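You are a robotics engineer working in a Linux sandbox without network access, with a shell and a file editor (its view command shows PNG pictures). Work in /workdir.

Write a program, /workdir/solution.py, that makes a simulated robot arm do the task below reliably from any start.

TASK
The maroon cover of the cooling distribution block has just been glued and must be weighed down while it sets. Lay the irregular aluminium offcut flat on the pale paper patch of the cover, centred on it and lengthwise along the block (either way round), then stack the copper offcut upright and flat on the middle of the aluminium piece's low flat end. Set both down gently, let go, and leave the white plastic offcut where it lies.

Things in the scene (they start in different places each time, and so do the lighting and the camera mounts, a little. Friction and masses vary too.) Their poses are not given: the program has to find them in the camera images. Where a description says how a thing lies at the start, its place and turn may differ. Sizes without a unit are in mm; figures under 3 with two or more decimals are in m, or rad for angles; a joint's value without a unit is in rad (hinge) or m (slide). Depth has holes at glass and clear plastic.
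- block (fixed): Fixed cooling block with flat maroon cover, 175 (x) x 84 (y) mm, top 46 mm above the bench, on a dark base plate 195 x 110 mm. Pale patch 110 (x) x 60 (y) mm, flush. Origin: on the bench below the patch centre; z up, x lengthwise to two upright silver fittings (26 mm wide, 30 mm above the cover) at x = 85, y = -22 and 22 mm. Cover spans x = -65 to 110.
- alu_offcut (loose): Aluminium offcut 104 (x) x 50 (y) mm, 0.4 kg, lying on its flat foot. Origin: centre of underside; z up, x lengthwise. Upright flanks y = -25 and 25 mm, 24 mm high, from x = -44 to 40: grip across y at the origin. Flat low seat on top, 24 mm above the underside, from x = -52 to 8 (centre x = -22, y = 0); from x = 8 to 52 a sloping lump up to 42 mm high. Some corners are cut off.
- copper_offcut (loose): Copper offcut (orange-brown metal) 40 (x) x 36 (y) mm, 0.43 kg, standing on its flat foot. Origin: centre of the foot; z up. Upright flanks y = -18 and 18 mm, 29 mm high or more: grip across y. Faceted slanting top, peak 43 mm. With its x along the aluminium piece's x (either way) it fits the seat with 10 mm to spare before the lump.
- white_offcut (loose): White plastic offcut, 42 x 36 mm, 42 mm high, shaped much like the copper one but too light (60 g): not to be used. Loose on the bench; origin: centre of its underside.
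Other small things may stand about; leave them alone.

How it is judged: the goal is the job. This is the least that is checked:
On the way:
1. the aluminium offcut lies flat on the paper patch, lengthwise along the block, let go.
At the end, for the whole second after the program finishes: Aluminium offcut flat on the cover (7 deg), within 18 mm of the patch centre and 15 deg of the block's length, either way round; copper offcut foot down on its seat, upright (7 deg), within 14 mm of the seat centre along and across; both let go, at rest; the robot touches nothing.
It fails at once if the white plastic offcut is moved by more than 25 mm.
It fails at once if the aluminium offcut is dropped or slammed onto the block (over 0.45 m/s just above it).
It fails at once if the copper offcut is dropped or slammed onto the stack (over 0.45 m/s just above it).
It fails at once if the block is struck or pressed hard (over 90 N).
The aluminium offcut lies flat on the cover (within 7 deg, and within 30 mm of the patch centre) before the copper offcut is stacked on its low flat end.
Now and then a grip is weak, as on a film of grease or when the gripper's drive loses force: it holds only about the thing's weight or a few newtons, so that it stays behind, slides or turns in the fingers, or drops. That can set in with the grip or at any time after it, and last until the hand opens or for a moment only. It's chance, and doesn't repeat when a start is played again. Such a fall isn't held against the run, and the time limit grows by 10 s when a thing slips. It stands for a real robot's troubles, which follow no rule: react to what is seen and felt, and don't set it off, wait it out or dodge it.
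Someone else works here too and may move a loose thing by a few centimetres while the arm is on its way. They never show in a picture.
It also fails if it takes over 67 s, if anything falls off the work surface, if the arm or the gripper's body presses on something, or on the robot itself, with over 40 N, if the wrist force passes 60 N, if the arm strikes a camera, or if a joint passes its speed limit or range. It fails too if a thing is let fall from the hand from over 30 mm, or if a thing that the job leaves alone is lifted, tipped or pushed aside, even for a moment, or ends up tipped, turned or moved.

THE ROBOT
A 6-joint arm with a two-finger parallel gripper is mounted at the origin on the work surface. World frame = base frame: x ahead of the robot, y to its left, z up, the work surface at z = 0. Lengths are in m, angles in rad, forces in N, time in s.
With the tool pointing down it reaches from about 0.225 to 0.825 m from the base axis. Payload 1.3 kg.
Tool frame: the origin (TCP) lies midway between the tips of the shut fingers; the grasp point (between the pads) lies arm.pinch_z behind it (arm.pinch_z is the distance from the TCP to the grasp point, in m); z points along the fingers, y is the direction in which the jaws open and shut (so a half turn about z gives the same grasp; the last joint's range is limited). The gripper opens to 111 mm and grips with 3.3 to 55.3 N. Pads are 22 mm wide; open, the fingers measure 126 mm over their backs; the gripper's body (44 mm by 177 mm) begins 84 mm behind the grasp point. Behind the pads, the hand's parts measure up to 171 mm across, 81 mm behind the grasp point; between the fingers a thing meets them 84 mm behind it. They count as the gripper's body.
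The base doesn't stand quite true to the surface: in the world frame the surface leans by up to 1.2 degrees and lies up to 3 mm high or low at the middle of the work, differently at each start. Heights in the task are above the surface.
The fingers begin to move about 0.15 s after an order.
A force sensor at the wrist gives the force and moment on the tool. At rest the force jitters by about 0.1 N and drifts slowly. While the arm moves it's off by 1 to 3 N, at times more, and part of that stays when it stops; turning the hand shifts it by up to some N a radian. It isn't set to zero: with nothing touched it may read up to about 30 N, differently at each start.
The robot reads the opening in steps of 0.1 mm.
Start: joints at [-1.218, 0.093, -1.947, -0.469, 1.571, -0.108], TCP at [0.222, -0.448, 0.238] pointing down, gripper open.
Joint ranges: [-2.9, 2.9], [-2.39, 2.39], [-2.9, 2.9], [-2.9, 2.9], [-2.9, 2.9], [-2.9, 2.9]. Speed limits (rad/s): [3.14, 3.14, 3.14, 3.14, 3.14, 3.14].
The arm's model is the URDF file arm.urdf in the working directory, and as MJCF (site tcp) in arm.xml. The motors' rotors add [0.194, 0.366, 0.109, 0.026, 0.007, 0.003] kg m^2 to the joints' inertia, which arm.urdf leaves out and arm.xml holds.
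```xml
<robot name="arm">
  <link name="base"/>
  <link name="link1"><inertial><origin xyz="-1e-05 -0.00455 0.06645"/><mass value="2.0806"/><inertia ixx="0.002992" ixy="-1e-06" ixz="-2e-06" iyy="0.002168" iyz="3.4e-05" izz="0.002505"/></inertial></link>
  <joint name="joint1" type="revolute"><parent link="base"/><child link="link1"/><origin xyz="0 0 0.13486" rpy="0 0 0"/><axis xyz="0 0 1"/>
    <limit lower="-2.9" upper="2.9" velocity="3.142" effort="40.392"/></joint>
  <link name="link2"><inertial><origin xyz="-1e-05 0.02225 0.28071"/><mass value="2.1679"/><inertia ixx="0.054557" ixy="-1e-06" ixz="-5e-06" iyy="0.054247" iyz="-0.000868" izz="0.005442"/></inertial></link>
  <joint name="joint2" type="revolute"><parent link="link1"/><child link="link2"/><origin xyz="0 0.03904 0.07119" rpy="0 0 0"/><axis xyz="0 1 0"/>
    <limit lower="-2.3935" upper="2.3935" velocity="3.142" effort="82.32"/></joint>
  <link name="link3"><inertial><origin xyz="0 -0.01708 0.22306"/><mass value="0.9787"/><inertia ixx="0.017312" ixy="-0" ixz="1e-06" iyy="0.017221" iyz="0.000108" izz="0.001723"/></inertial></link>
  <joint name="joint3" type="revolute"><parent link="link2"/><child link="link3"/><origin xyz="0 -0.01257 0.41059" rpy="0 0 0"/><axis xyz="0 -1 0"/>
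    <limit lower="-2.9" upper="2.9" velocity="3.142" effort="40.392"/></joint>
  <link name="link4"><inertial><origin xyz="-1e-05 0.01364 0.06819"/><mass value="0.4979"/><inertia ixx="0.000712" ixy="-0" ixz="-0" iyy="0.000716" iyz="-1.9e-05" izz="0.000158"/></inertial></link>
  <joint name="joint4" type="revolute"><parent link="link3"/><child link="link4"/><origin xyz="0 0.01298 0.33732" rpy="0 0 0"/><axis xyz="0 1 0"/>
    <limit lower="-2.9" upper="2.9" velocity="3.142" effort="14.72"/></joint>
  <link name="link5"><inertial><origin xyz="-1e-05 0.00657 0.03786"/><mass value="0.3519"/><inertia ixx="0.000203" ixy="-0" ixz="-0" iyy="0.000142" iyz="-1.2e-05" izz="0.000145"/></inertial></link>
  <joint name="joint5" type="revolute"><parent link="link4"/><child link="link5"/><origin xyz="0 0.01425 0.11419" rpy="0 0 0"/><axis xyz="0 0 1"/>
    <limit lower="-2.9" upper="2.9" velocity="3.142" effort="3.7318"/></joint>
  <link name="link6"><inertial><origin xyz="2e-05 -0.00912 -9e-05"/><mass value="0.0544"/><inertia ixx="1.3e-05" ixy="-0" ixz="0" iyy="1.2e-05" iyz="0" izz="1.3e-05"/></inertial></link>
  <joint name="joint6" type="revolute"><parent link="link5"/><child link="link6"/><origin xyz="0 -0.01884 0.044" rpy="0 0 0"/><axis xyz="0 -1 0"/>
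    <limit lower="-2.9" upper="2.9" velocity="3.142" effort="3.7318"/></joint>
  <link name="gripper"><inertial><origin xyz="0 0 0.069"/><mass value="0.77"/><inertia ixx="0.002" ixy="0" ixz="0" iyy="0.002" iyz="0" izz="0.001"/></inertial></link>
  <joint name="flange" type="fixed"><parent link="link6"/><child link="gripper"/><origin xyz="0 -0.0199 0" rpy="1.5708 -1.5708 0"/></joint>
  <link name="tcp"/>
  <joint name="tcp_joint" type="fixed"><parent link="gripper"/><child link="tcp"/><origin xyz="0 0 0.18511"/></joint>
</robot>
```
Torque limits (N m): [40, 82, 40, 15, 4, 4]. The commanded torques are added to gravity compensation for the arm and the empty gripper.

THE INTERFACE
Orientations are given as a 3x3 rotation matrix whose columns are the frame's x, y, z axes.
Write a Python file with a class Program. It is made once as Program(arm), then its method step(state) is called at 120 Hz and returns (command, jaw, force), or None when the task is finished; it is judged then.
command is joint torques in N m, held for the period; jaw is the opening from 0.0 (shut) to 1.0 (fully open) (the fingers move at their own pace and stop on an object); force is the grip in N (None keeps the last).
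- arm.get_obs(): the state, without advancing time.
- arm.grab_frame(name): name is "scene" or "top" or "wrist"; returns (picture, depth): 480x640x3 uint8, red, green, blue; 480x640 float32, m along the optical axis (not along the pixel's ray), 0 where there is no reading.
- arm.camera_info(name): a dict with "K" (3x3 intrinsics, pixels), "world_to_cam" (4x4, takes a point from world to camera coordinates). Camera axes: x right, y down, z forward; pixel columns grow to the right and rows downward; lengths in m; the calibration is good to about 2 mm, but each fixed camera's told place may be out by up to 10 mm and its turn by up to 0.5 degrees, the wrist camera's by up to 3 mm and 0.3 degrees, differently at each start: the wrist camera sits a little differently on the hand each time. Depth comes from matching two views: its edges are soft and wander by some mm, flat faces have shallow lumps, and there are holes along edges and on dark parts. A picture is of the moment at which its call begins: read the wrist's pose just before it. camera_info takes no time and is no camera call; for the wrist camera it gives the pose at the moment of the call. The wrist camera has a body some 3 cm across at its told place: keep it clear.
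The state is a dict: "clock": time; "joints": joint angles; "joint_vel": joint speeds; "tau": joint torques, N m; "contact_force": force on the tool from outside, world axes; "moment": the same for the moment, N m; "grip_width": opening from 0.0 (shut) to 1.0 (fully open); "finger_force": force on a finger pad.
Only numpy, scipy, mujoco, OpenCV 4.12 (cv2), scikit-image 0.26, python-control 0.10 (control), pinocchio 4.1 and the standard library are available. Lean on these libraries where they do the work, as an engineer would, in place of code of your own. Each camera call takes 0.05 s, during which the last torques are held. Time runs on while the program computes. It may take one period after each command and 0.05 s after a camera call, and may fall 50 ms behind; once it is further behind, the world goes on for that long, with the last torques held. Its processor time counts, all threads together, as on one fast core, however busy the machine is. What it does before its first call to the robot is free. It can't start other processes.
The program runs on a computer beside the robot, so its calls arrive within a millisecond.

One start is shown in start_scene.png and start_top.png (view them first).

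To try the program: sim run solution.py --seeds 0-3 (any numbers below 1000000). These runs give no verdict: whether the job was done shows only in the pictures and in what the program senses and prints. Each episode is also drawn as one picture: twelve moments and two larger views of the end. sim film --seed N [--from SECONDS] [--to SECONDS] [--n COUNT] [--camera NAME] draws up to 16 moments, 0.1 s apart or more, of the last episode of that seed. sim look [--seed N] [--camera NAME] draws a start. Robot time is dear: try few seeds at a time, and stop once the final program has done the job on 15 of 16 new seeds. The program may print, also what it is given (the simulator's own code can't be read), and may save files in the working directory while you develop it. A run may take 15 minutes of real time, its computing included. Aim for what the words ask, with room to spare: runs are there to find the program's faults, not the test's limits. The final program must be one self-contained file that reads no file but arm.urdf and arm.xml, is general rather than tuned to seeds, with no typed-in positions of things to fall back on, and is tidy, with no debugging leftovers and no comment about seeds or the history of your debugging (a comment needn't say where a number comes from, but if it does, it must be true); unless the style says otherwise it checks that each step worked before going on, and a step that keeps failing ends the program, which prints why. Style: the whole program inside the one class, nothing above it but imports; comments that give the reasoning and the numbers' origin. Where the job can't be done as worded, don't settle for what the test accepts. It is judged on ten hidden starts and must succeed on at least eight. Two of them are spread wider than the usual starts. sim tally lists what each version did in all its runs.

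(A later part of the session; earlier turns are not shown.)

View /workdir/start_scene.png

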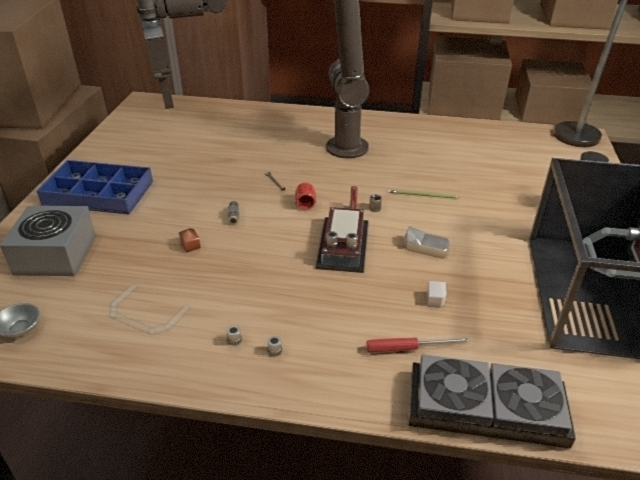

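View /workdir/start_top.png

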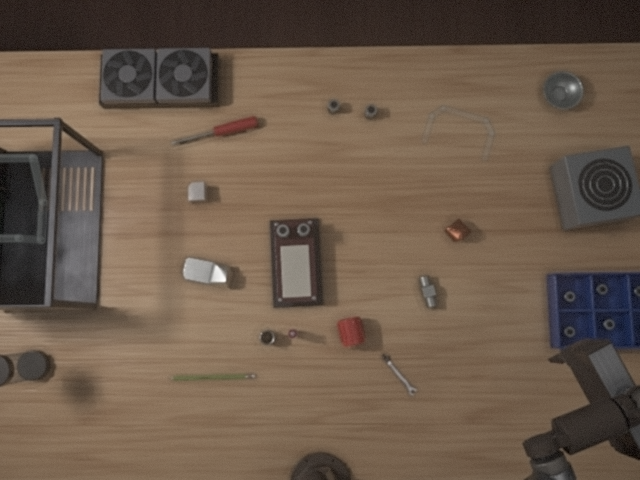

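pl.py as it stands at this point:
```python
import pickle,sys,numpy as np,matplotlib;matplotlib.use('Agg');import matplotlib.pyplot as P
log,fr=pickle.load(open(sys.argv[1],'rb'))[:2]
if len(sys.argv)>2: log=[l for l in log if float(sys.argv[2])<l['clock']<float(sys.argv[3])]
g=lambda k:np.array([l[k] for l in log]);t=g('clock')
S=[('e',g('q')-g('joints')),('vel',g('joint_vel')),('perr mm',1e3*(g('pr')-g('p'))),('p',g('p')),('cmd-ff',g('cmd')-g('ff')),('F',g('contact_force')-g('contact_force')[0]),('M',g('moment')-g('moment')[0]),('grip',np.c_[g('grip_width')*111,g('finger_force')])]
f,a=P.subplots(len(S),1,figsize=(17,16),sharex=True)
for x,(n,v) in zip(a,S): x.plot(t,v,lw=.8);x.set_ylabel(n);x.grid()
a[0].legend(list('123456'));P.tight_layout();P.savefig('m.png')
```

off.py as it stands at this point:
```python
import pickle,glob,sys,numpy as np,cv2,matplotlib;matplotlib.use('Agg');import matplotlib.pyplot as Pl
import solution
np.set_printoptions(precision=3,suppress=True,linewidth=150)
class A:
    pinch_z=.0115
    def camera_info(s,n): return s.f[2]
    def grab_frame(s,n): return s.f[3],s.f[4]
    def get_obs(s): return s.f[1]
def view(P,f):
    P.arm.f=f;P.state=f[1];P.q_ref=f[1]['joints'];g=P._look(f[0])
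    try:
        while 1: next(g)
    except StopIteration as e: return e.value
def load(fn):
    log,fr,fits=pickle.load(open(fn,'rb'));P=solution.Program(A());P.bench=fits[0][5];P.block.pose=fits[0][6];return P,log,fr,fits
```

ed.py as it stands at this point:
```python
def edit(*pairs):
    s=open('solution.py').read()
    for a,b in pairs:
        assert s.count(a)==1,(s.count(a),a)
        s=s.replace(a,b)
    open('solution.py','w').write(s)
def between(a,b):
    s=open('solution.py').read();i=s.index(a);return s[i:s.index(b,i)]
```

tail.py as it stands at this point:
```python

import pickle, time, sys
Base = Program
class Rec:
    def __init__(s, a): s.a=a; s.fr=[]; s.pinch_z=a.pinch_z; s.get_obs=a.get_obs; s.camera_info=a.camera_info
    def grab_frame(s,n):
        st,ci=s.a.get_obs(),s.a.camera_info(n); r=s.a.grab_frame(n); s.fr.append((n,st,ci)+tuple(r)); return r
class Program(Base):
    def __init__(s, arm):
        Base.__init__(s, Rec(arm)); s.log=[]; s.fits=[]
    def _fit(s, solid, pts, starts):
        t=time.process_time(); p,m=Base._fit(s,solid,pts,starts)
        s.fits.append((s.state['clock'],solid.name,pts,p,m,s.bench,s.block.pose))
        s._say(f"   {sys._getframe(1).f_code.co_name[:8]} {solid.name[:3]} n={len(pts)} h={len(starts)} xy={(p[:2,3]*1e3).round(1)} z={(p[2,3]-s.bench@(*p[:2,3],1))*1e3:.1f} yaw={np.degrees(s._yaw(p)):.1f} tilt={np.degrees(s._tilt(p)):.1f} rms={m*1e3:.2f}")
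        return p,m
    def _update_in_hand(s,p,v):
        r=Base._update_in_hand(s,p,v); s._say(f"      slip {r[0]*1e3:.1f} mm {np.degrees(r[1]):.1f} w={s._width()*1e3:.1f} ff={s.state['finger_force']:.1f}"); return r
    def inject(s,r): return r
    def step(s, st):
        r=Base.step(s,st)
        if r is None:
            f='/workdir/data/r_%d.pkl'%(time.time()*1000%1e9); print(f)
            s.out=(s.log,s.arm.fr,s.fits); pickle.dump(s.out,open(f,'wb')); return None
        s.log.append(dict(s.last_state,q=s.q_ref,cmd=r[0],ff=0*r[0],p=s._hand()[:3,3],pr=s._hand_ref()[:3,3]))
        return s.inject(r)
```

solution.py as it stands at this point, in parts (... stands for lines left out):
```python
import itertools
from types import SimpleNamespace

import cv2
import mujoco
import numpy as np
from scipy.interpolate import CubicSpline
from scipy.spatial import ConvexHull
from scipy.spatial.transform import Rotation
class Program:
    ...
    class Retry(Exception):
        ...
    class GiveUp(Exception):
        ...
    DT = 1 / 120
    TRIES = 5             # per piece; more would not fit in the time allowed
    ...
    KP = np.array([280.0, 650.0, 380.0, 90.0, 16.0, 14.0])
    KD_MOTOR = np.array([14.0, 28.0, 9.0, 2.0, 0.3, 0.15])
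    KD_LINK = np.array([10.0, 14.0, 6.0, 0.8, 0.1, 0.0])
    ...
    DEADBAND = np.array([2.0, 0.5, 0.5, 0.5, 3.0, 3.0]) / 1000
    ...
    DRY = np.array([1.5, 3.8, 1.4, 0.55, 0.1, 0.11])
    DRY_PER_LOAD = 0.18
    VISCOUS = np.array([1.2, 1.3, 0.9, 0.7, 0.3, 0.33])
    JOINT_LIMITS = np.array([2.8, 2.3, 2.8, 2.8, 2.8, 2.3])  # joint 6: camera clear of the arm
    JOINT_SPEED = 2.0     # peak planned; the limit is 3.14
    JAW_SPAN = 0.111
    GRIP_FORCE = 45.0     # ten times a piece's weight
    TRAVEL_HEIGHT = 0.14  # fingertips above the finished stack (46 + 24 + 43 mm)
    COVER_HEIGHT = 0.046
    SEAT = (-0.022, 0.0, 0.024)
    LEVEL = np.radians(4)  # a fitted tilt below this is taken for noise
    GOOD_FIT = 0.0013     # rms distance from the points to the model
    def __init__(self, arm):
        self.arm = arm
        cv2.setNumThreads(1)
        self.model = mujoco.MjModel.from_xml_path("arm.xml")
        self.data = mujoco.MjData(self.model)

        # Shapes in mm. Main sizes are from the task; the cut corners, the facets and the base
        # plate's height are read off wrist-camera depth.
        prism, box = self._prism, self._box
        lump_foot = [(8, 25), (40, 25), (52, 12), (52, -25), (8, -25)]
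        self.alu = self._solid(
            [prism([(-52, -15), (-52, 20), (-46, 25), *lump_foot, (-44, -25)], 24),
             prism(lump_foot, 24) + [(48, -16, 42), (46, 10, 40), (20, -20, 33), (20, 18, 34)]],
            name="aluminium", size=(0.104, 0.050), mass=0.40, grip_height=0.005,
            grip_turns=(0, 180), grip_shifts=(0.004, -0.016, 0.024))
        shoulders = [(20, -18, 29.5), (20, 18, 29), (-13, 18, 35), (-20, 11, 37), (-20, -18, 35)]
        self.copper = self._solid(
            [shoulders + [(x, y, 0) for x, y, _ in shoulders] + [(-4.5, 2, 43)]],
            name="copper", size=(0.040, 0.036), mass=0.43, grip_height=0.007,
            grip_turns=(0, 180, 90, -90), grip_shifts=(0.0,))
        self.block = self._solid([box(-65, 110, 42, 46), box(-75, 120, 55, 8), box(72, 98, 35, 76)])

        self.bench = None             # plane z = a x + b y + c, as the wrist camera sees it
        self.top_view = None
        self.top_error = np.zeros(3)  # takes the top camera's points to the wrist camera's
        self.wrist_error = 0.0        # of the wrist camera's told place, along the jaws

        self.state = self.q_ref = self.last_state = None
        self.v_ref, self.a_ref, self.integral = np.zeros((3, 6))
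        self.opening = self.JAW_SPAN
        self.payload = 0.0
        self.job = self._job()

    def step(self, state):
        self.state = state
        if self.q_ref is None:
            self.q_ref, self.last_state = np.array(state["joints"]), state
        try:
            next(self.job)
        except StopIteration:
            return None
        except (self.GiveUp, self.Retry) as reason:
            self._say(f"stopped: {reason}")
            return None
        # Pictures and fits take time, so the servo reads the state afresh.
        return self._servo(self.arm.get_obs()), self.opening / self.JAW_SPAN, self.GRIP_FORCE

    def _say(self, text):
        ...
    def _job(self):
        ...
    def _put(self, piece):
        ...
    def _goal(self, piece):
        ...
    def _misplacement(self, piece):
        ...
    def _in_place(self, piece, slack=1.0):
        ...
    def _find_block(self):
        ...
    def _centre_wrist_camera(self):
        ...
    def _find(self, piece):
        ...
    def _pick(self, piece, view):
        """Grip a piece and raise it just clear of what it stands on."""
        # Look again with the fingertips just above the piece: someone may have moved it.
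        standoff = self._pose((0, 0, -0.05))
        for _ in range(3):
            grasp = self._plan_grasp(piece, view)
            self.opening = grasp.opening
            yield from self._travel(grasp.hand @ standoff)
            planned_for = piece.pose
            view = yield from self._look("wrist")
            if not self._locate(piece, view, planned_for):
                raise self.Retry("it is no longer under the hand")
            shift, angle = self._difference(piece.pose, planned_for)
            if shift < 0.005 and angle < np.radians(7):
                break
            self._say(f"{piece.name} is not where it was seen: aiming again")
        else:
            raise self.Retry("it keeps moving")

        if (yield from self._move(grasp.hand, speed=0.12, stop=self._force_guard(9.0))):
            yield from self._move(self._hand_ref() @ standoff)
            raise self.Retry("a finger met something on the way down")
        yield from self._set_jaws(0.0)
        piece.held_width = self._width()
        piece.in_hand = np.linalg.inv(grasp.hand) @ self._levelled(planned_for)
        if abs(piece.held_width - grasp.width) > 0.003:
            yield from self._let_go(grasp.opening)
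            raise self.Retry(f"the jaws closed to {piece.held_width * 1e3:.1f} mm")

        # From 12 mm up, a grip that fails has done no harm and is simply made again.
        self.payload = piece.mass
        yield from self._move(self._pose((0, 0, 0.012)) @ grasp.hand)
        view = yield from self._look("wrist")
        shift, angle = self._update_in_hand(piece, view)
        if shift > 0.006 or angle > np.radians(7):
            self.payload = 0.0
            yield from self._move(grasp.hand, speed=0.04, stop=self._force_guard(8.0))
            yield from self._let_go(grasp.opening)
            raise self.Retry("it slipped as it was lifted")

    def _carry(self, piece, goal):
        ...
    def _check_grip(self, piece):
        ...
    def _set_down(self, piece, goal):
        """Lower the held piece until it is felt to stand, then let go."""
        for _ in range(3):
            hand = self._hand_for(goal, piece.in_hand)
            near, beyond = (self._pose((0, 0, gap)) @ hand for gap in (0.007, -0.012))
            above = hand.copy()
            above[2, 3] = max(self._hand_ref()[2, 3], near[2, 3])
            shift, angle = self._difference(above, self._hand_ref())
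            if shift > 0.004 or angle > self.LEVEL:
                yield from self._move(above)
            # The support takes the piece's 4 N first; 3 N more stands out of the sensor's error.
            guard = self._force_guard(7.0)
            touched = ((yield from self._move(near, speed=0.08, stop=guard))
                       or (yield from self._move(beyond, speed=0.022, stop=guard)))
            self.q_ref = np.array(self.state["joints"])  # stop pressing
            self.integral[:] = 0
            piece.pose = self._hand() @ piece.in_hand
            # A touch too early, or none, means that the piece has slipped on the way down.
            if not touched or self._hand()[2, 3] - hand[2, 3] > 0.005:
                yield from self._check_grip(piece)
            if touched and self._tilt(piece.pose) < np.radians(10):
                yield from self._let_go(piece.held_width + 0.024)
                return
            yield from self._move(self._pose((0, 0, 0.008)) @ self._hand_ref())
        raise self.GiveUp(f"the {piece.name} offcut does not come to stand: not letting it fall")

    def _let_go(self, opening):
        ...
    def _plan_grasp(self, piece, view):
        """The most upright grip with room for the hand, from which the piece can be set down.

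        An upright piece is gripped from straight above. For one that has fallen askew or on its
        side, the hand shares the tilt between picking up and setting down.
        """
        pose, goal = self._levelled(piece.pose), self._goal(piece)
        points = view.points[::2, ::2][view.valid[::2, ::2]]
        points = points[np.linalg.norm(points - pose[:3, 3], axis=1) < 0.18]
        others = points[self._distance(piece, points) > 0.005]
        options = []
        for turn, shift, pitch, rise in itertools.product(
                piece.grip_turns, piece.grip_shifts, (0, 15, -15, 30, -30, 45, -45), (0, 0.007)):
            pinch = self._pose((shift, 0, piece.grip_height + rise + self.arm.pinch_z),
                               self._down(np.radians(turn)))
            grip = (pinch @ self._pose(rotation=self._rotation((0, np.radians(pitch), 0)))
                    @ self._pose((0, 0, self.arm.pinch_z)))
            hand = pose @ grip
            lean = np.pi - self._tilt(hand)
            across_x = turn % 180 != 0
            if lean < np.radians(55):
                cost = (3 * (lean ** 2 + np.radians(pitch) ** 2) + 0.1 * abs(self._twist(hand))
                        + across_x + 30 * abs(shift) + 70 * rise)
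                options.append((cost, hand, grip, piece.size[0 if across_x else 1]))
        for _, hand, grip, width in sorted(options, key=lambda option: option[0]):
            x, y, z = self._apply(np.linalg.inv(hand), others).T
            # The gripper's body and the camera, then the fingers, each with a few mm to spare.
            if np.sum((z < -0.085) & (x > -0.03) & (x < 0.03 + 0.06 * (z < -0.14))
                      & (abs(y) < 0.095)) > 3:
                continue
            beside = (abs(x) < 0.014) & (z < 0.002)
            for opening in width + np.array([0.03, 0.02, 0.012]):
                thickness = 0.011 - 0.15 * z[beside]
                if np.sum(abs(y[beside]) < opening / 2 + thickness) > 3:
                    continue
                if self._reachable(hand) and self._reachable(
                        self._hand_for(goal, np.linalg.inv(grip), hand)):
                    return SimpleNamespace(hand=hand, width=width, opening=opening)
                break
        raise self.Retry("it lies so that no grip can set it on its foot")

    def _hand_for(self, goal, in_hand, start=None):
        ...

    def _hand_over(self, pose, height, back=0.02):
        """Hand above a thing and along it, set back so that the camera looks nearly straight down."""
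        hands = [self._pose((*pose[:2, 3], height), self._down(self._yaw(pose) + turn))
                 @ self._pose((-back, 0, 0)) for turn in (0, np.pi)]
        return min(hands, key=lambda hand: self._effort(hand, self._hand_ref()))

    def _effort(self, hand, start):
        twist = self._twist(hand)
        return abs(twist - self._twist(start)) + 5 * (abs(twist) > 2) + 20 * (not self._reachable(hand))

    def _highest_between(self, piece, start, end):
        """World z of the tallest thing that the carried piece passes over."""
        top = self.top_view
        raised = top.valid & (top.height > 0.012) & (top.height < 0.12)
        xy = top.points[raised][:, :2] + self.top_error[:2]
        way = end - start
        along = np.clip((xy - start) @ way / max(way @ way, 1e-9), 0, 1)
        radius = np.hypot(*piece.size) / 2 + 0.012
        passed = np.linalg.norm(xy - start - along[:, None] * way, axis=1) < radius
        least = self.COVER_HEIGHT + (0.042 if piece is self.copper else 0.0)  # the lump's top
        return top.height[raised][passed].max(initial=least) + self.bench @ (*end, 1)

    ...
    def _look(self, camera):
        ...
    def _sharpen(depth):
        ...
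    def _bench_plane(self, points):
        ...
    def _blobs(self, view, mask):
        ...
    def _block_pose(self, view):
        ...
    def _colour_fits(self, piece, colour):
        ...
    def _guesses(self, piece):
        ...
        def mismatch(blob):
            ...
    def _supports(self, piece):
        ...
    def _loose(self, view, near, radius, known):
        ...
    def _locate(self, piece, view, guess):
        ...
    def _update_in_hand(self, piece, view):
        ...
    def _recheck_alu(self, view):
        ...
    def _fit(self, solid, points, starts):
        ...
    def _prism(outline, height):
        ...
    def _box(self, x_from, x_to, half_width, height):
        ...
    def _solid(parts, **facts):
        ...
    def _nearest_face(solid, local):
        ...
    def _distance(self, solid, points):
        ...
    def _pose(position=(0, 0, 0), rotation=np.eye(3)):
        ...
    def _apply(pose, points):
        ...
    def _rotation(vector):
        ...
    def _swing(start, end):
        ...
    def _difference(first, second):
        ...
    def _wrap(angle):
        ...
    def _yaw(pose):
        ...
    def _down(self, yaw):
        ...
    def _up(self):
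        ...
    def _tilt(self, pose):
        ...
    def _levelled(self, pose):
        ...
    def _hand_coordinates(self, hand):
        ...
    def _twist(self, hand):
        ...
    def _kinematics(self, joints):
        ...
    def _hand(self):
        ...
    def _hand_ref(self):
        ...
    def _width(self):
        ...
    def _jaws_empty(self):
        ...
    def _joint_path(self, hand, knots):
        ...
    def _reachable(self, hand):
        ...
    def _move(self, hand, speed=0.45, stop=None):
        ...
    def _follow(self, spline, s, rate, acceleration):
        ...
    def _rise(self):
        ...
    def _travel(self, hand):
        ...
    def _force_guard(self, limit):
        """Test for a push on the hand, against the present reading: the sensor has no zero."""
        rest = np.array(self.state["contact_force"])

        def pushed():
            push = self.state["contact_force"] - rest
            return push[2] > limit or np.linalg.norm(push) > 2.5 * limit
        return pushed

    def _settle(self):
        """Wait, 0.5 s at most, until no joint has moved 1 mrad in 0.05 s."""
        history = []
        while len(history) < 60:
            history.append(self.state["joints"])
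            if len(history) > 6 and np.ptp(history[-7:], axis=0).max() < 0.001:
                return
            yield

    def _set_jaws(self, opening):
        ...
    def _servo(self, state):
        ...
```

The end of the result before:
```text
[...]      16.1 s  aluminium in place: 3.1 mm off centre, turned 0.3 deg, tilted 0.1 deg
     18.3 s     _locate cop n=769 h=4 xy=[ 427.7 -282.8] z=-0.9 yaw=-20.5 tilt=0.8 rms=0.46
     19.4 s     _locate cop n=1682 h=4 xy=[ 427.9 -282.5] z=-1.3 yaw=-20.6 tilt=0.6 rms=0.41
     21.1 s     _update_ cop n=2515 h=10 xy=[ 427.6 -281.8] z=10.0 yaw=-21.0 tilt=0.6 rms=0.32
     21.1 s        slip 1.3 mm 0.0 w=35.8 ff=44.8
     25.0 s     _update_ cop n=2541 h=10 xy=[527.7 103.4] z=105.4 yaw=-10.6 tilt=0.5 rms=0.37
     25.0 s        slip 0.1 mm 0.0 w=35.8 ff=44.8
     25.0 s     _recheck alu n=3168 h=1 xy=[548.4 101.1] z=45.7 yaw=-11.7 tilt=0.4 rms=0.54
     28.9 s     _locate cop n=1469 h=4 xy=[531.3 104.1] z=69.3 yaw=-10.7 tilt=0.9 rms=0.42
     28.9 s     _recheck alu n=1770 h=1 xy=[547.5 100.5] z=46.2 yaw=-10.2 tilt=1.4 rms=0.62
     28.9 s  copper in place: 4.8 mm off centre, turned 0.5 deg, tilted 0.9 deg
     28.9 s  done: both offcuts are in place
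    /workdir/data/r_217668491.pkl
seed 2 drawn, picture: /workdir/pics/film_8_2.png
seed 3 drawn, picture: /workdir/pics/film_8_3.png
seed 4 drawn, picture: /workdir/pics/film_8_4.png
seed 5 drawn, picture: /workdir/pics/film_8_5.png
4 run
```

```bash
cd /workdir; python3 pl.py data/r_217666253.pkl 18.2 27
```

View /workdir/m.png

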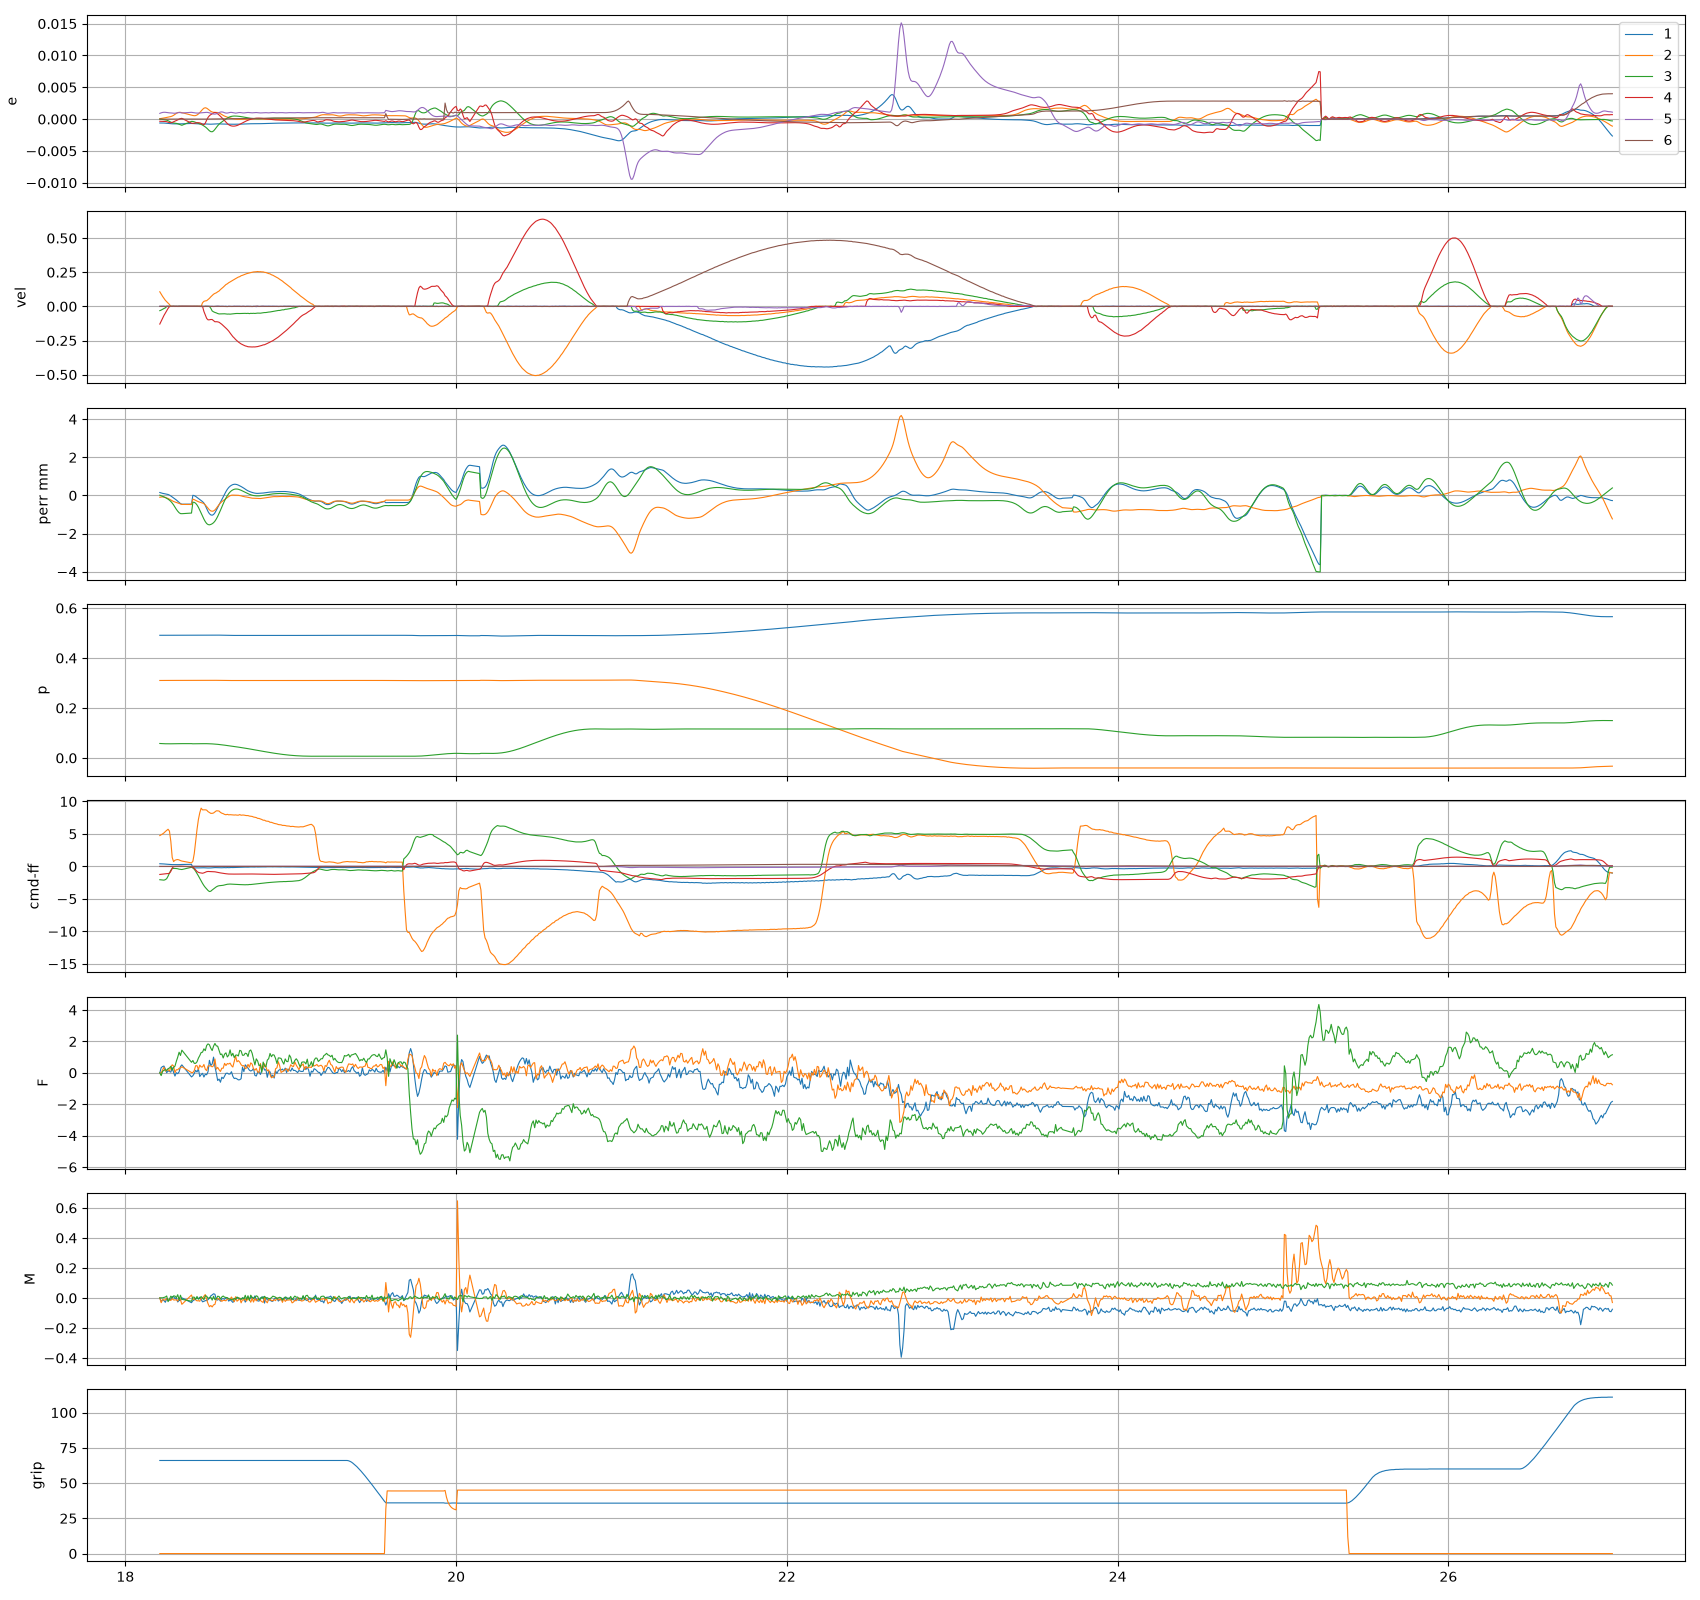

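```bash
cd /workdir; cat > g.py <<'E'
from off import *
fs=sys.argv[1:];f,a=Pl.subplots(len(fs),1,figsize=(18,3*len(fs)),squeeze=False)
for x,fn in zip(a[:,0],fs):
    log=pickle.load(open(fn,'rb'))[0];g=lambda k:np.array([l[k] for l in log]);t=g('clock')
    x.plot(t,g('finger_force'),t,g('grip_width')*111,t,(g('contact_force')[:,2]-g('contact_force')[0,2])*4,t,g('p')[:,2]*500,lw=.8);x.set_title(fn);x.grid();x.set_ylim(-30,90)
Pl.tight_layout();Pl.savefig('m.png')
E
python3 g.py data/r_2176*
cat > e2.py <<'E'
from ed import *
edit(
("""            # The support takes the piece's 4 N first; 3 N more stands out of the sensor's error.
            guard = self._force_guard(7.0)
            touched = ((yield from self._move(near, speed=0.08, stop=guard))
                       or (yield from self._move(beyond, speed=0.022, stop=guard)))
""","""            touched = ((yield from self._move(near, speed=0.08, stop=self._force_guard(7.0)))
                       or (yield from self._move(beyond, speed=0.022, stop=self._touchdown_guard())))
"""),
("""    def _settle(self):""",'''    def _touchdown_guard(self):
        """Test for the support bearing the piece's 4 N and 2 N more.

        The arm stops holding the weight up at the first touch; pushing against that through
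        the joints' give would skid the piece outwards by some 3 mm.
        """
        touching, standing = self._force_guard(2.5), self._force_guard(6.0)

        def landed():
            if touching():
                self.payload = 0.0
            return standing()
        return landed

    def _settle(self):'''),
("""        rest = np.array(self.state["contact_force"])""","""        rest = np.mean(self.recent_forces, axis=0)"""),
("""        self.state = state
""","""        self.state = state
        self.recent_forces.append(state["contact_force"])
"""),
("""        self.payload = 0.0
        self.job""","""        self.payload = 0.0
        self.recent_forces = deque(maxlen=20)  # about one swing of the arm on its gears
        self.job"""),
("import itertools\n","import itertools\nfrom collections import deque\n"),
(" + 0.1 * abs(self._twist(hand))"," + 0.1 * self._wrist_cost(hand, now)"),
("        options = []\n","        options, now = [], self._hand_ref()\n"),
(between("    def _effort","    def _highest"),'''    def _wrist_cost(self, hand, start):
        """The turn from one hand pose to another, and a penalty for ending near joint 6's limit."""
        twist = self._twist(hand)
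        return abs(twist - self._twist(start)) + 4 * (abs(twist) > 2)

    def _effort(self, hand, start):
        return self._wrist_cost(hand, start) + 20 * (not self._reachable(hand))

'''),
)
E
python3 e2.py
```

View /workdir/m.png

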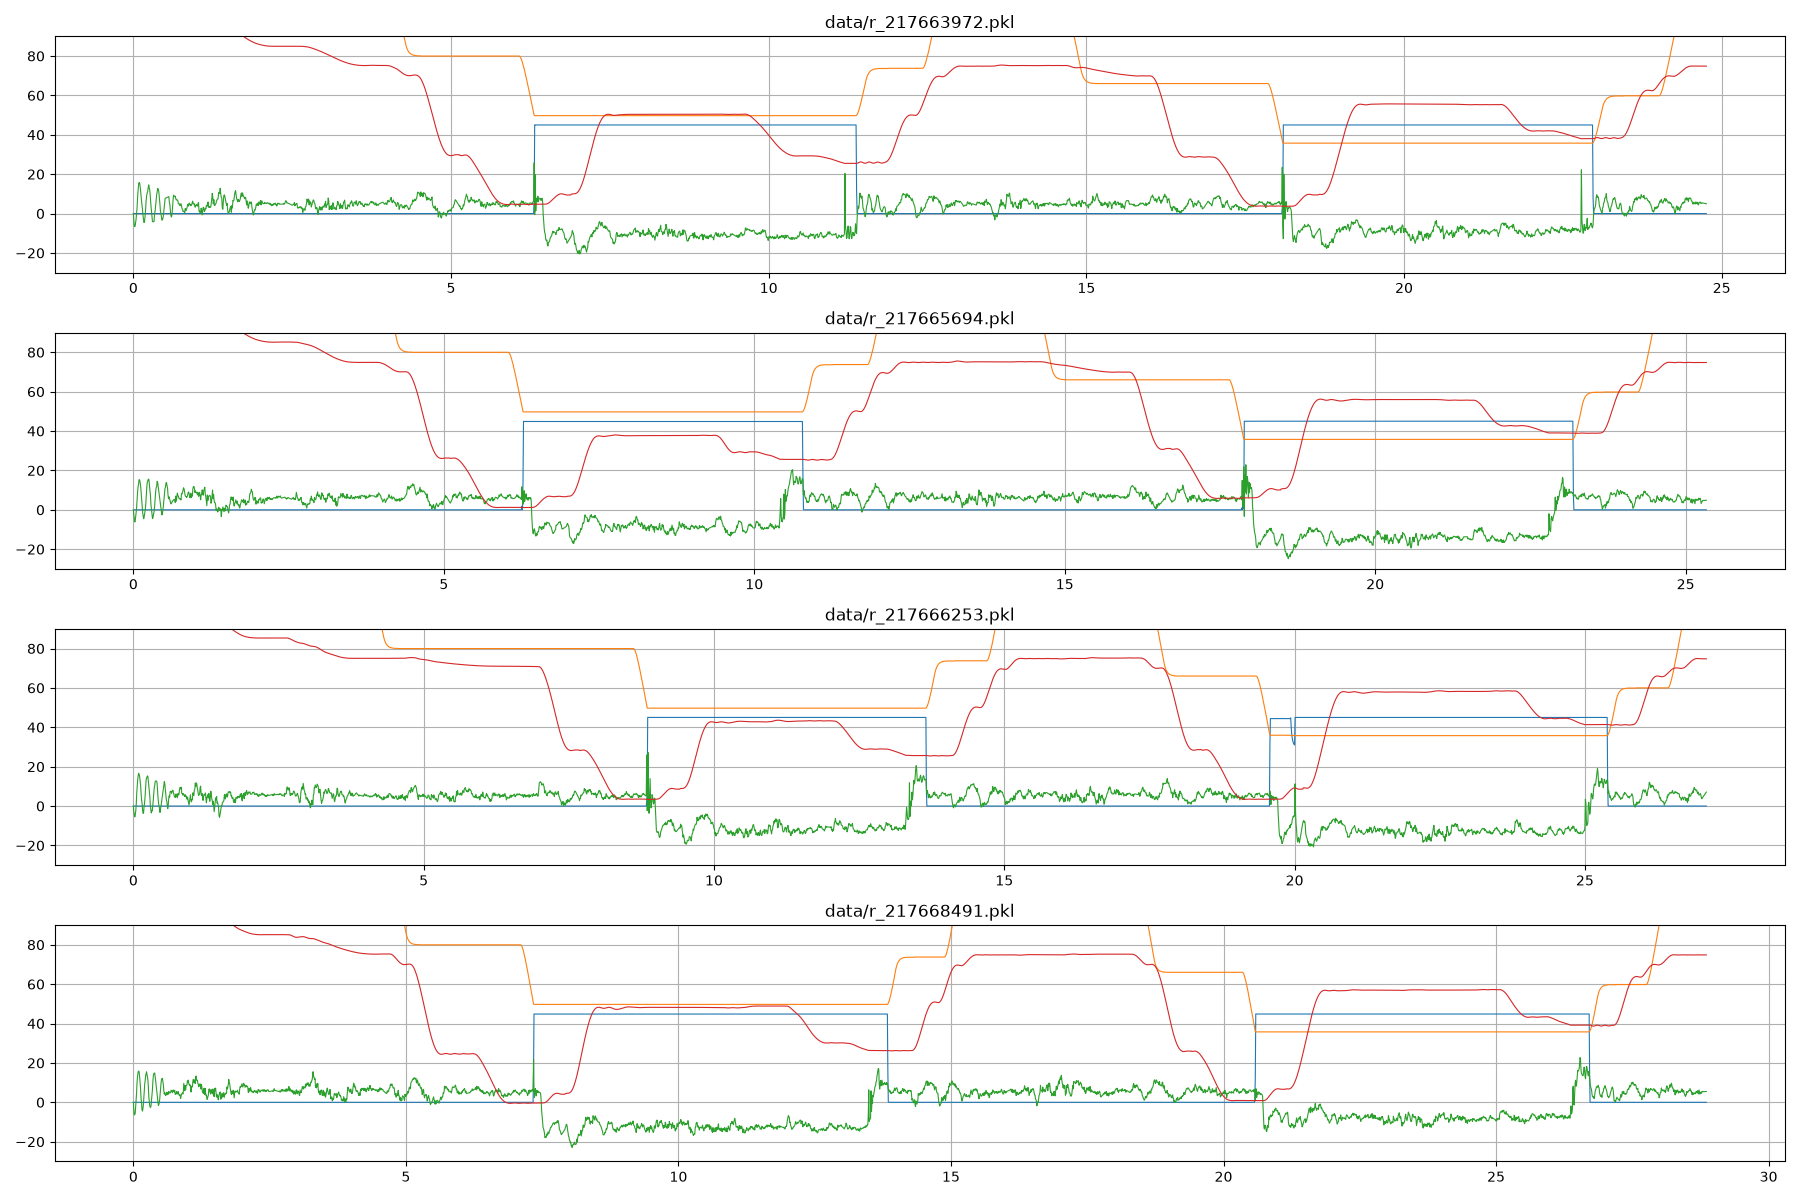

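```bash
cd /workdir; grep -c _touchdown_guard solution.py; cat > e3.py <<'E'
from ed import *
edit(
("""        if (yield from self._move(grasp.hand, speed=0.12,""","""        piece.in_hand = np.linalg.inv(grasp.hand) @ self._levelled(planned_for)
        hand = self._levelled(piece.pose) @ np.linalg.inv(piece.in_hand)
        if (yield from self._move(hand, speed=0.12,"""),
("""        piece.in_hand = np.linalg.inv(grasp.hand) @ self._levelled(planned_for)
        if abs""","        if abs"),
("0.012)) @ grasp.hand)","0.012)) @ hand)"),
("self._move(grasp.hand, speed=0.04","self._move(hand, speed=0.04"),
)
E
python3 e3.py
sed -i 's/        if r is None:/        if r is None or st["clock"]>65.3:/' tail.py
cat > inj.py <<'E'
    done=(); until=-1
    def _carry(s,p,g):
        s.cur=(p,g); yield from Base._carry(s,p,g); s.cur=None
    cur=None
    def inject(s,r):
        t=s.state['clock']
        if s.cur and s.cur[0].name not in s.done:
            p,g=s.cur
            if np.linalg.norm(s._hand()[:2,3]-g[:2,3])<DROP[p is s.copper]:
                s.done+=(p.name,); s.until=t+.2; s.w=p.held_width; s._say('INJECT drop')
        return (r[0],(s.w+.002)/.111,r[2]) if t<s.until else r
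E
mk(){ (cat solution.py tail.py inj.py; echo "DROP=($2)") > inj_$1.py; }
mk a .16,.15; mk b .08,.07; mk c .045,.03
sim run inj_a.py --seeds 6; sim run inj_b.py --seeds 7;  sim run inj_c.py --seeds 8
```

```text
2
seed 6: ran (32.3 s, 0.22 s of it while the program computed)
  peaks (forces smoothed over 0.04 s; joint_speed as a share of its limit): {'wrist_N': 4.85, 'joint_speed': 0.56}
  printed:
      4.1 s     _locate alu n=2644 h=4 xy=[ 545.8 -305.2] z=0.2 yaw=-78.1 tilt=0.2 rms=0.52
      5.2 s     _locate alu n=5250 h=4 xy=[ 545.4 -305.1] z=0.8 yaw=-77.9 tilt=0.1 rms=0.48
      6.9 s     _update_ alu n=7248 h=10 xy=[ 543.7 -303.4] z=10.8 yaw=-76.7 tilt=0.7 rms=0.37
      6.9 s        slip 1.6 mm 0.0 w=49.7 ff=44.9
      9.0 s  INJECT drop
     10.2 s        slip inf mm inf w=0.4 ff=0.0
     10.7 s  aluminium: it fell from the hand
     11.4 s     _locate alu n=2811 h=4 xy=[481.  -38.2] z=0.2 yaw=-9.0 tilt=0.2 rms=0.50
     12.7 s     _locate alu n=4672 h=4 xy=[480.7 -38.2] z=0.7 yaw=-8.6 tilt=0.1 rms=0.44
     14.3 s     _update_ alu n=5339 h=10 xy=[480.5 -35.8] z=11.7 yaw=-8.1 tilt=0.5 rms=0.41
     14.3 s        slip 0.3 mm 0.0 w=49.5 ff=45.0
     15.9 s     _update_ alu n=5446 h=10 xy=[474.7  48.8] z=78.5 yaw=-5.1 tilt=0.1 rms=0.47
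     15.9 s        slip 0.0 mm 0.0 w=49.5 ff=45.0
     19.3 s     _locate alu n=3921 h=4 xy=[475.3  50.7] z=46.5 yaw=-6.7 tilt=0.2 rms=0.49
     19.3 s  aluminium in place: 0.4 mm off centre, turned 1.2 deg, tilted 0.2 deg
     20.9 s     _locate cop n=866 h=4 xy=[ 689.4 -170.8] z=0.4 yaw=56.3 tilt=0.9 rms=0.52
     22.4 s     _locate cop n=1717 h=4 xy=[ 689.5 -170.6] z=0.8 yaw=55.2 tilt=0.4 rms=0.39
     24.2 s     _update_ cop n=2534 h=10 xy=[ 687.6 -169.6] z=10.8 yaw=55.5 tilt=1.1 rms=0.34
     24.2 s        slip 1.9 mm 0.0 w=35.8 ff=45.0
     26.2 s  INJECT drop
     27.3 s        slip inf mm inf w=0.4 ff=0.0
     27.6 s  copper: it fell from the hand
     28.3 s     _locate cop n=923 h=4 xy=[498.8 -83.2] z=2.9 yaw=19.2 tilt=15.1 rms=1.91
     28.3 s     _locate cop n=923 h=24 xy=[511.6 -79. ] z=35.5 yaw=20.9 tilt=149.9 rms=0.41
     28.3 s     _recheck alu n=3892 h=1 xy=[475.   51.4] z=46.5 yaw=-4.1 tilt=0.2 rms=0.59
     28.3 s  copper: it lies so that no grip can set it on its foot
     29.4 s     _locate cop n=834 h=4 xy=[499.1 -83.8] z=2.5 yaw=19.8 tilt=16.6 rms=2.32
     29.4 s     _locate cop n=834 h=24 xy=[511.  -78.4] z=35.5 yaw=20.5 tilt=150.2 rms=0.39
     29.4 s  copper: it lies so that no grip can set it on its foot
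     29.8 s     _locate cop n=828 h=4 xy=[499.1 -83.6] z=2.6 yaw=22.2 tilt=15.9 rms=2.16
     29.8 s     _locate cop n=828 h=24 xy=[511.6 -79.6] z=35.6 yaw=23.1 tilt=150.2 rms=0.39
     29.8 s  copper: it lies so that no grip can set it on its foot
     30.3 s     _locate cop n=839 h=4 xy=[498.8 -84.3] z=2.8 yaw=20.5 tilt=16.8 rms=2.27
     30.3 s     _locate cop n=839 h=24 xy=[511.3 -79.6] z=35.6 yaw=20.1 tilt=150.1 rms=0.37
     30.3 s  copper: it lies so that no grip can set it on its foot
     30.8 s     _locate cop n=865 h=4 xy=[498.8 -83.8] z=3.0 yaw=20.8 tilt=16.4 rms=2.11
     30.8 s     _locate cop n=865 h=24 xy=[510.9 -78.8] z=35.7 yaw=21.8 tilt=150.2 rms=0.38
     30.8 s  stopped: copper offcut failed 5 times: it lies so that no grip can set it on its foot
    /workdir/data/r_218258705.pkl
seed 6 drawn, picture: /workdir/pics/film_9_6.png
1 run
seed 7: ran (39.81 s, 0.28 s of it while the program computed)
  peaks (forces smoothed over 0.04 s; joint_speed as a share of its limit): {'wrist_N': 7.43, 'joint_speed': 0.64}
  printed:
      4.4 s     _locate alu n=2717 h=4 xy=[439.  352.5] z=0.4 yaw=78.6 tilt=0.5 rms=0.59
      5.5 s     _locate alu n=5220 h=4 xy=[439.2 352.8] z=0.4 yaw=79.1 tilt=0.4 rms=0.44
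      7.2 s     _update_ alu n=7053 h=10 xy=[437.5 352.1] z=10.7 yaw=79.1 tilt=0.5 rms=0.41
      7.2 s        slip 0.9 mm 0.0 w=49.7 ff=45.0
     10.0 s  INJECT drop
     10.8 s     _update_ alu n=2117 h=10 xy=[604.7 -34.5] z=48.7 yaw=-6.2 tilt=63.1 rms=2.18
     10.8 s        slip inf mm inf w=0.5 ff=2.9
     11.4 s  aluminium: it fell from the hand
     12.3 s     _locate alu n=3735 h=4 xy=[598.5 -30.9] z=46.0 yaw=-23.5 tilt=0.1 rms=0.49
     13.2 s     _locate alu n=5211 h=4 xy=[598.9 -30.6] z=46.1 yaw=-24.2 tilt=0.1 rms=0.47
     15.0 s     _update_ alu n=7089 h=10 xy=[597.8 -30.7] z=56.6 yaw=-23.3 tilt=0.5 rms=0.42
     15.0 s        slip 0.7 mm 0.0 w=49.7 ff=45.0
     16.2 s     _update_ alu n=7131 h=10 xy=[600.5 -57.1] z=69.1 yaw=-12.5 tilt=0.3 rms=0.43
     16.2 s        slip 0.2 mm 0.0 w=49.7 ff=45.0
     19.7 s     _locate alu n=3754 h=4 xy=[600.6 -56.1] z=46.0 yaw=-11.6 tilt=0.3 rms=0.50
     19.7 s  aluminium in place: 3.1 mm off centre, turned 0.7 deg, tilted 0.3 deg
     21.4 s     _locate cop n=856 h=4 xy=[620.6 336.5] z=0.7 yaw=120.4 tilt=1.4 rms=0.54
     23.6 s     _locate cop n=1693 h=4 xy=[621.5 336.1] z=0.7 yaw=120.5 tilt=0.8 rms=0.43
     25.3 s     _update_ cop n=2522 h=10 xy=[620.5 335.7] z=11.3 yaw=121.7 tilt=0.8 rms=0.34
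     25.3 s        slip 1.3 mm 0.0 w=35.8 ff=44.8
     28.0 s  INJECT drop
     29.1 s        slip inf mm inf w=0.4 ff=0.0
     29.4 s  copper: it fell from the hand
     35.1 s     _locate cop n=814 h=4 xy=[586.6 143.4] z=0.6 yaw=-25.6 tilt=11.1 rms=1.99
     35.1 s     _locate cop n=814 h=24 xy=[565.5 151.2] z=18.4 yaw=65.9 tilt=90.2 rms=0.57
     35.1 s  copper: it lies so that no grip can set it on its foot
     35.7 s     _locate cop n=811 h=4 xy=[585.6 144.3] z=1.1 yaw=-32.1 tilt=15.6 rms=2.24
     35.7 s     _locate cop n=811 h=24 xy=[566.  152.8] z=18.3 yaw=-110.9 tilt=89.9 rms=0.56
     35.7 s  copper: it lies so that no grip can set it on its foot
     36.4 s     _locate cop n=778 h=4 xy=[578.1 142.1] z=1.2 yaw=-116.9 tilt=17.7 rms=2.44
     36.4 s     _locate cop n=778 h=24 xy=[595.3 141.1] z=18.5 yaw=69.6 tilt=90.6 rms=0.48
     36.4 s  copper: it lies so that no grip can set it on its foot
     37.3 s     _locate cop n=853 h=4 xy=[585.9 143.7] z=1.2 yaw=-31.0 tilt=15.2 rms=2.32
     37.3 s     _locate cop n=853 h=24 xy=[565.8 151.9] z=18.3 yaw=-113.5 tilt=89.9 rms=0.59
     37.3 s  copper: it lies so that no grip can set it on its foot
     38.2 s     _locate cop n=807 h=4 xy=[578.3 141.7] z=1.2 yaw=-115.1 tilt=17.4 rms=2.30
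     38.2 s     _locate cop n=807 h=24 xy=[596.8 141.8] z=18.3 yaw=71.3 tilt=89.9 rms=0.55
     38.2 s  stopped: copper offcut failed 5 times: it lies so that no grip can set it on its foot
    /workdir/data/r_218299952.pkl
seed 7 drawn, picture: /workdir/pics/film_10_7.png
1 run
seed 8: ran (34.08 s, 0.23 s of it while the program computed)
  peaks (forces smoothed over 0.04 s; joint_speed as a share of its limit): {'wrist_N': 4.85, 'joint_speed': 0.42}; upsets: ['alu_offcut was moved 16 mm at 3.0 s']
  printed:
      3.7 s     _locate alu n=2681 h=4 xy=[533.1 214. ] z=1.0 yaw=-6.7 tilt=0.5 rms=0.53
      4.9 s     _locate alu n=5269 h=4 xy=[533.2 214.8] z=1.6 yaw=-7.7 tilt=0.3 rms=0.47
      6.6 s     _update_ alu n=7181 h=10 xy=[531.5 214.8] z=11.8 yaw=-7.1 tilt=0.5 rms=0.43
      6.6 s        slip 0.4 mm 0.0 w=49.7 ff=45.0
      8.2 s  INJECT drop
      9.0 s     _update_ alu n=2397 h=10 xy=[570.8  -2.6] z=57.8 yaw=4.7 tilt=18.0 rms=2.48
      9.0 s        slip inf mm inf w=2.4 ff=0.0
      9.5 s  aluminium: it fell from the hand
     10.3 s     _locate alu n=3532 h=4 xy=[572.3  -3.7] z=46.5 yaw=6.2 tilt=0.2 rms=0.52
     11.2 s     _locate alu n=5197 h=4 xy=[571.9  -3.7] z=46.6 yaw=7.5 tilt=0.2 rms=0.43
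     12.9 s     _update_ alu n=7277 h=10 xy=[571.   -3.4] z=57.3 yaw=7.2 tilt=0.4 rms=0.42
     12.9 s        slip 0.1 mm 0.0 w=49.7 ff=44.9
     14.2 s     _update_ alu n=7286 h=10 xy=[581.4   2.4] z=72.0 yaw=12.7 tilt=0.4 rms=0.42
     14.2 s        slip 0.1 mm 0.0 w=49.7 ff=44.9
     17.4 s     _locate alu n=3761 h=4 xy=[581.6   2.8] z=46.4 yaw=12.7 tilt=0.3 rms=0.51
     17.4 s  aluminium in place: 0.3 mm off centre, turned 0.5 deg, tilted 0.3 deg
     18.8 s     _locate cop n=813 h=4 xy=[398.5 230.4] z=1.3 yaw=169.4 tilt=1.8 rms=0.54
     19.9 s     _locate cop n=1555 h=4 xy=[398.6 231. ] z=1.7 yaw=168.1 tilt=1.3 rms=0.44
     21.6 s     _update_ cop n=2367 h=10 xy=[398.6 231.1] z=13.1 yaw=167.1 tilt=1.6 rms=0.36
     21.6 s        slip 0.6 mm 0.0 w=35.8 ff=44.9
     23.9 s  INJECT drop
     24.6 s     _update_ cop n=295 h=10 xy=[551.1 -26. ] z=92.5 yaw=-169.3 tilt=89.5 rms=0.76
     24.6 s        slip 37.2 mm 0.0 w=0.5 ff=0.0
     24.9 s  copper: it fell from the hand
     25.5 s     _locate cop n=1365 h=4 xy=[548.9 -26.6] z=70.5 yaw=-176.0 tilt=1.6 rms=0.45
     25.5 s     _recheck alu n=3413 h=1 xy=[581.9   2.5] z=46.4 yaw=12.9 tilt=0.1 rms=0.50
     26.3 s     _locate cop n=1530 h=4 xy=[549.2 -26.5] z=70.4 yaw=-175.2 tilt=0.6 rms=0.44
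     28.0 s     _update_ cop n=2410 h=10 xy=[549.7 -26.2] z=82.0 yaw=-176.5 tilt=0.8 rms=0.46
     28.0 s        slip 0.3 mm 0.0 w=35.8 ff=45.0
     29.3 s     _update_ cop n=2397 h=10 xy=[560.9  -4.4] z=105.0 yaw=-169.0 tilt=1.5 rms=0.44
     29.3 s        slip 0.1 mm 0.0 w=35.8 ff=45.0
     29.3 s     _recheck alu n=3356 h=1 xy=[581.8   2.4] z=46.7 yaw=13.2 tilt=0.5 rms=0.47
     32.5 s     _locate cop n=1367 h=4 xy=[560.1  -3.7] z=70.6 yaw=-167.7 tilt=1.8 rms=0.42
     32.5 s     _recheck alu n=2130 h=1 xy=[581.4   2.6] z=46.7 yaw=12.4 tilt=0.7 rms=0.64
     32.5 s  copper in place: 1.8 mm off centre, turned 0.1 deg, tilted 1.8 deg
     32.5 s  done: both offcuts are in place
    /workdir/data/r_218341121.pkl
seed 8 drawn, picture: /workdir/pics/film_11_8.png
1 run
```

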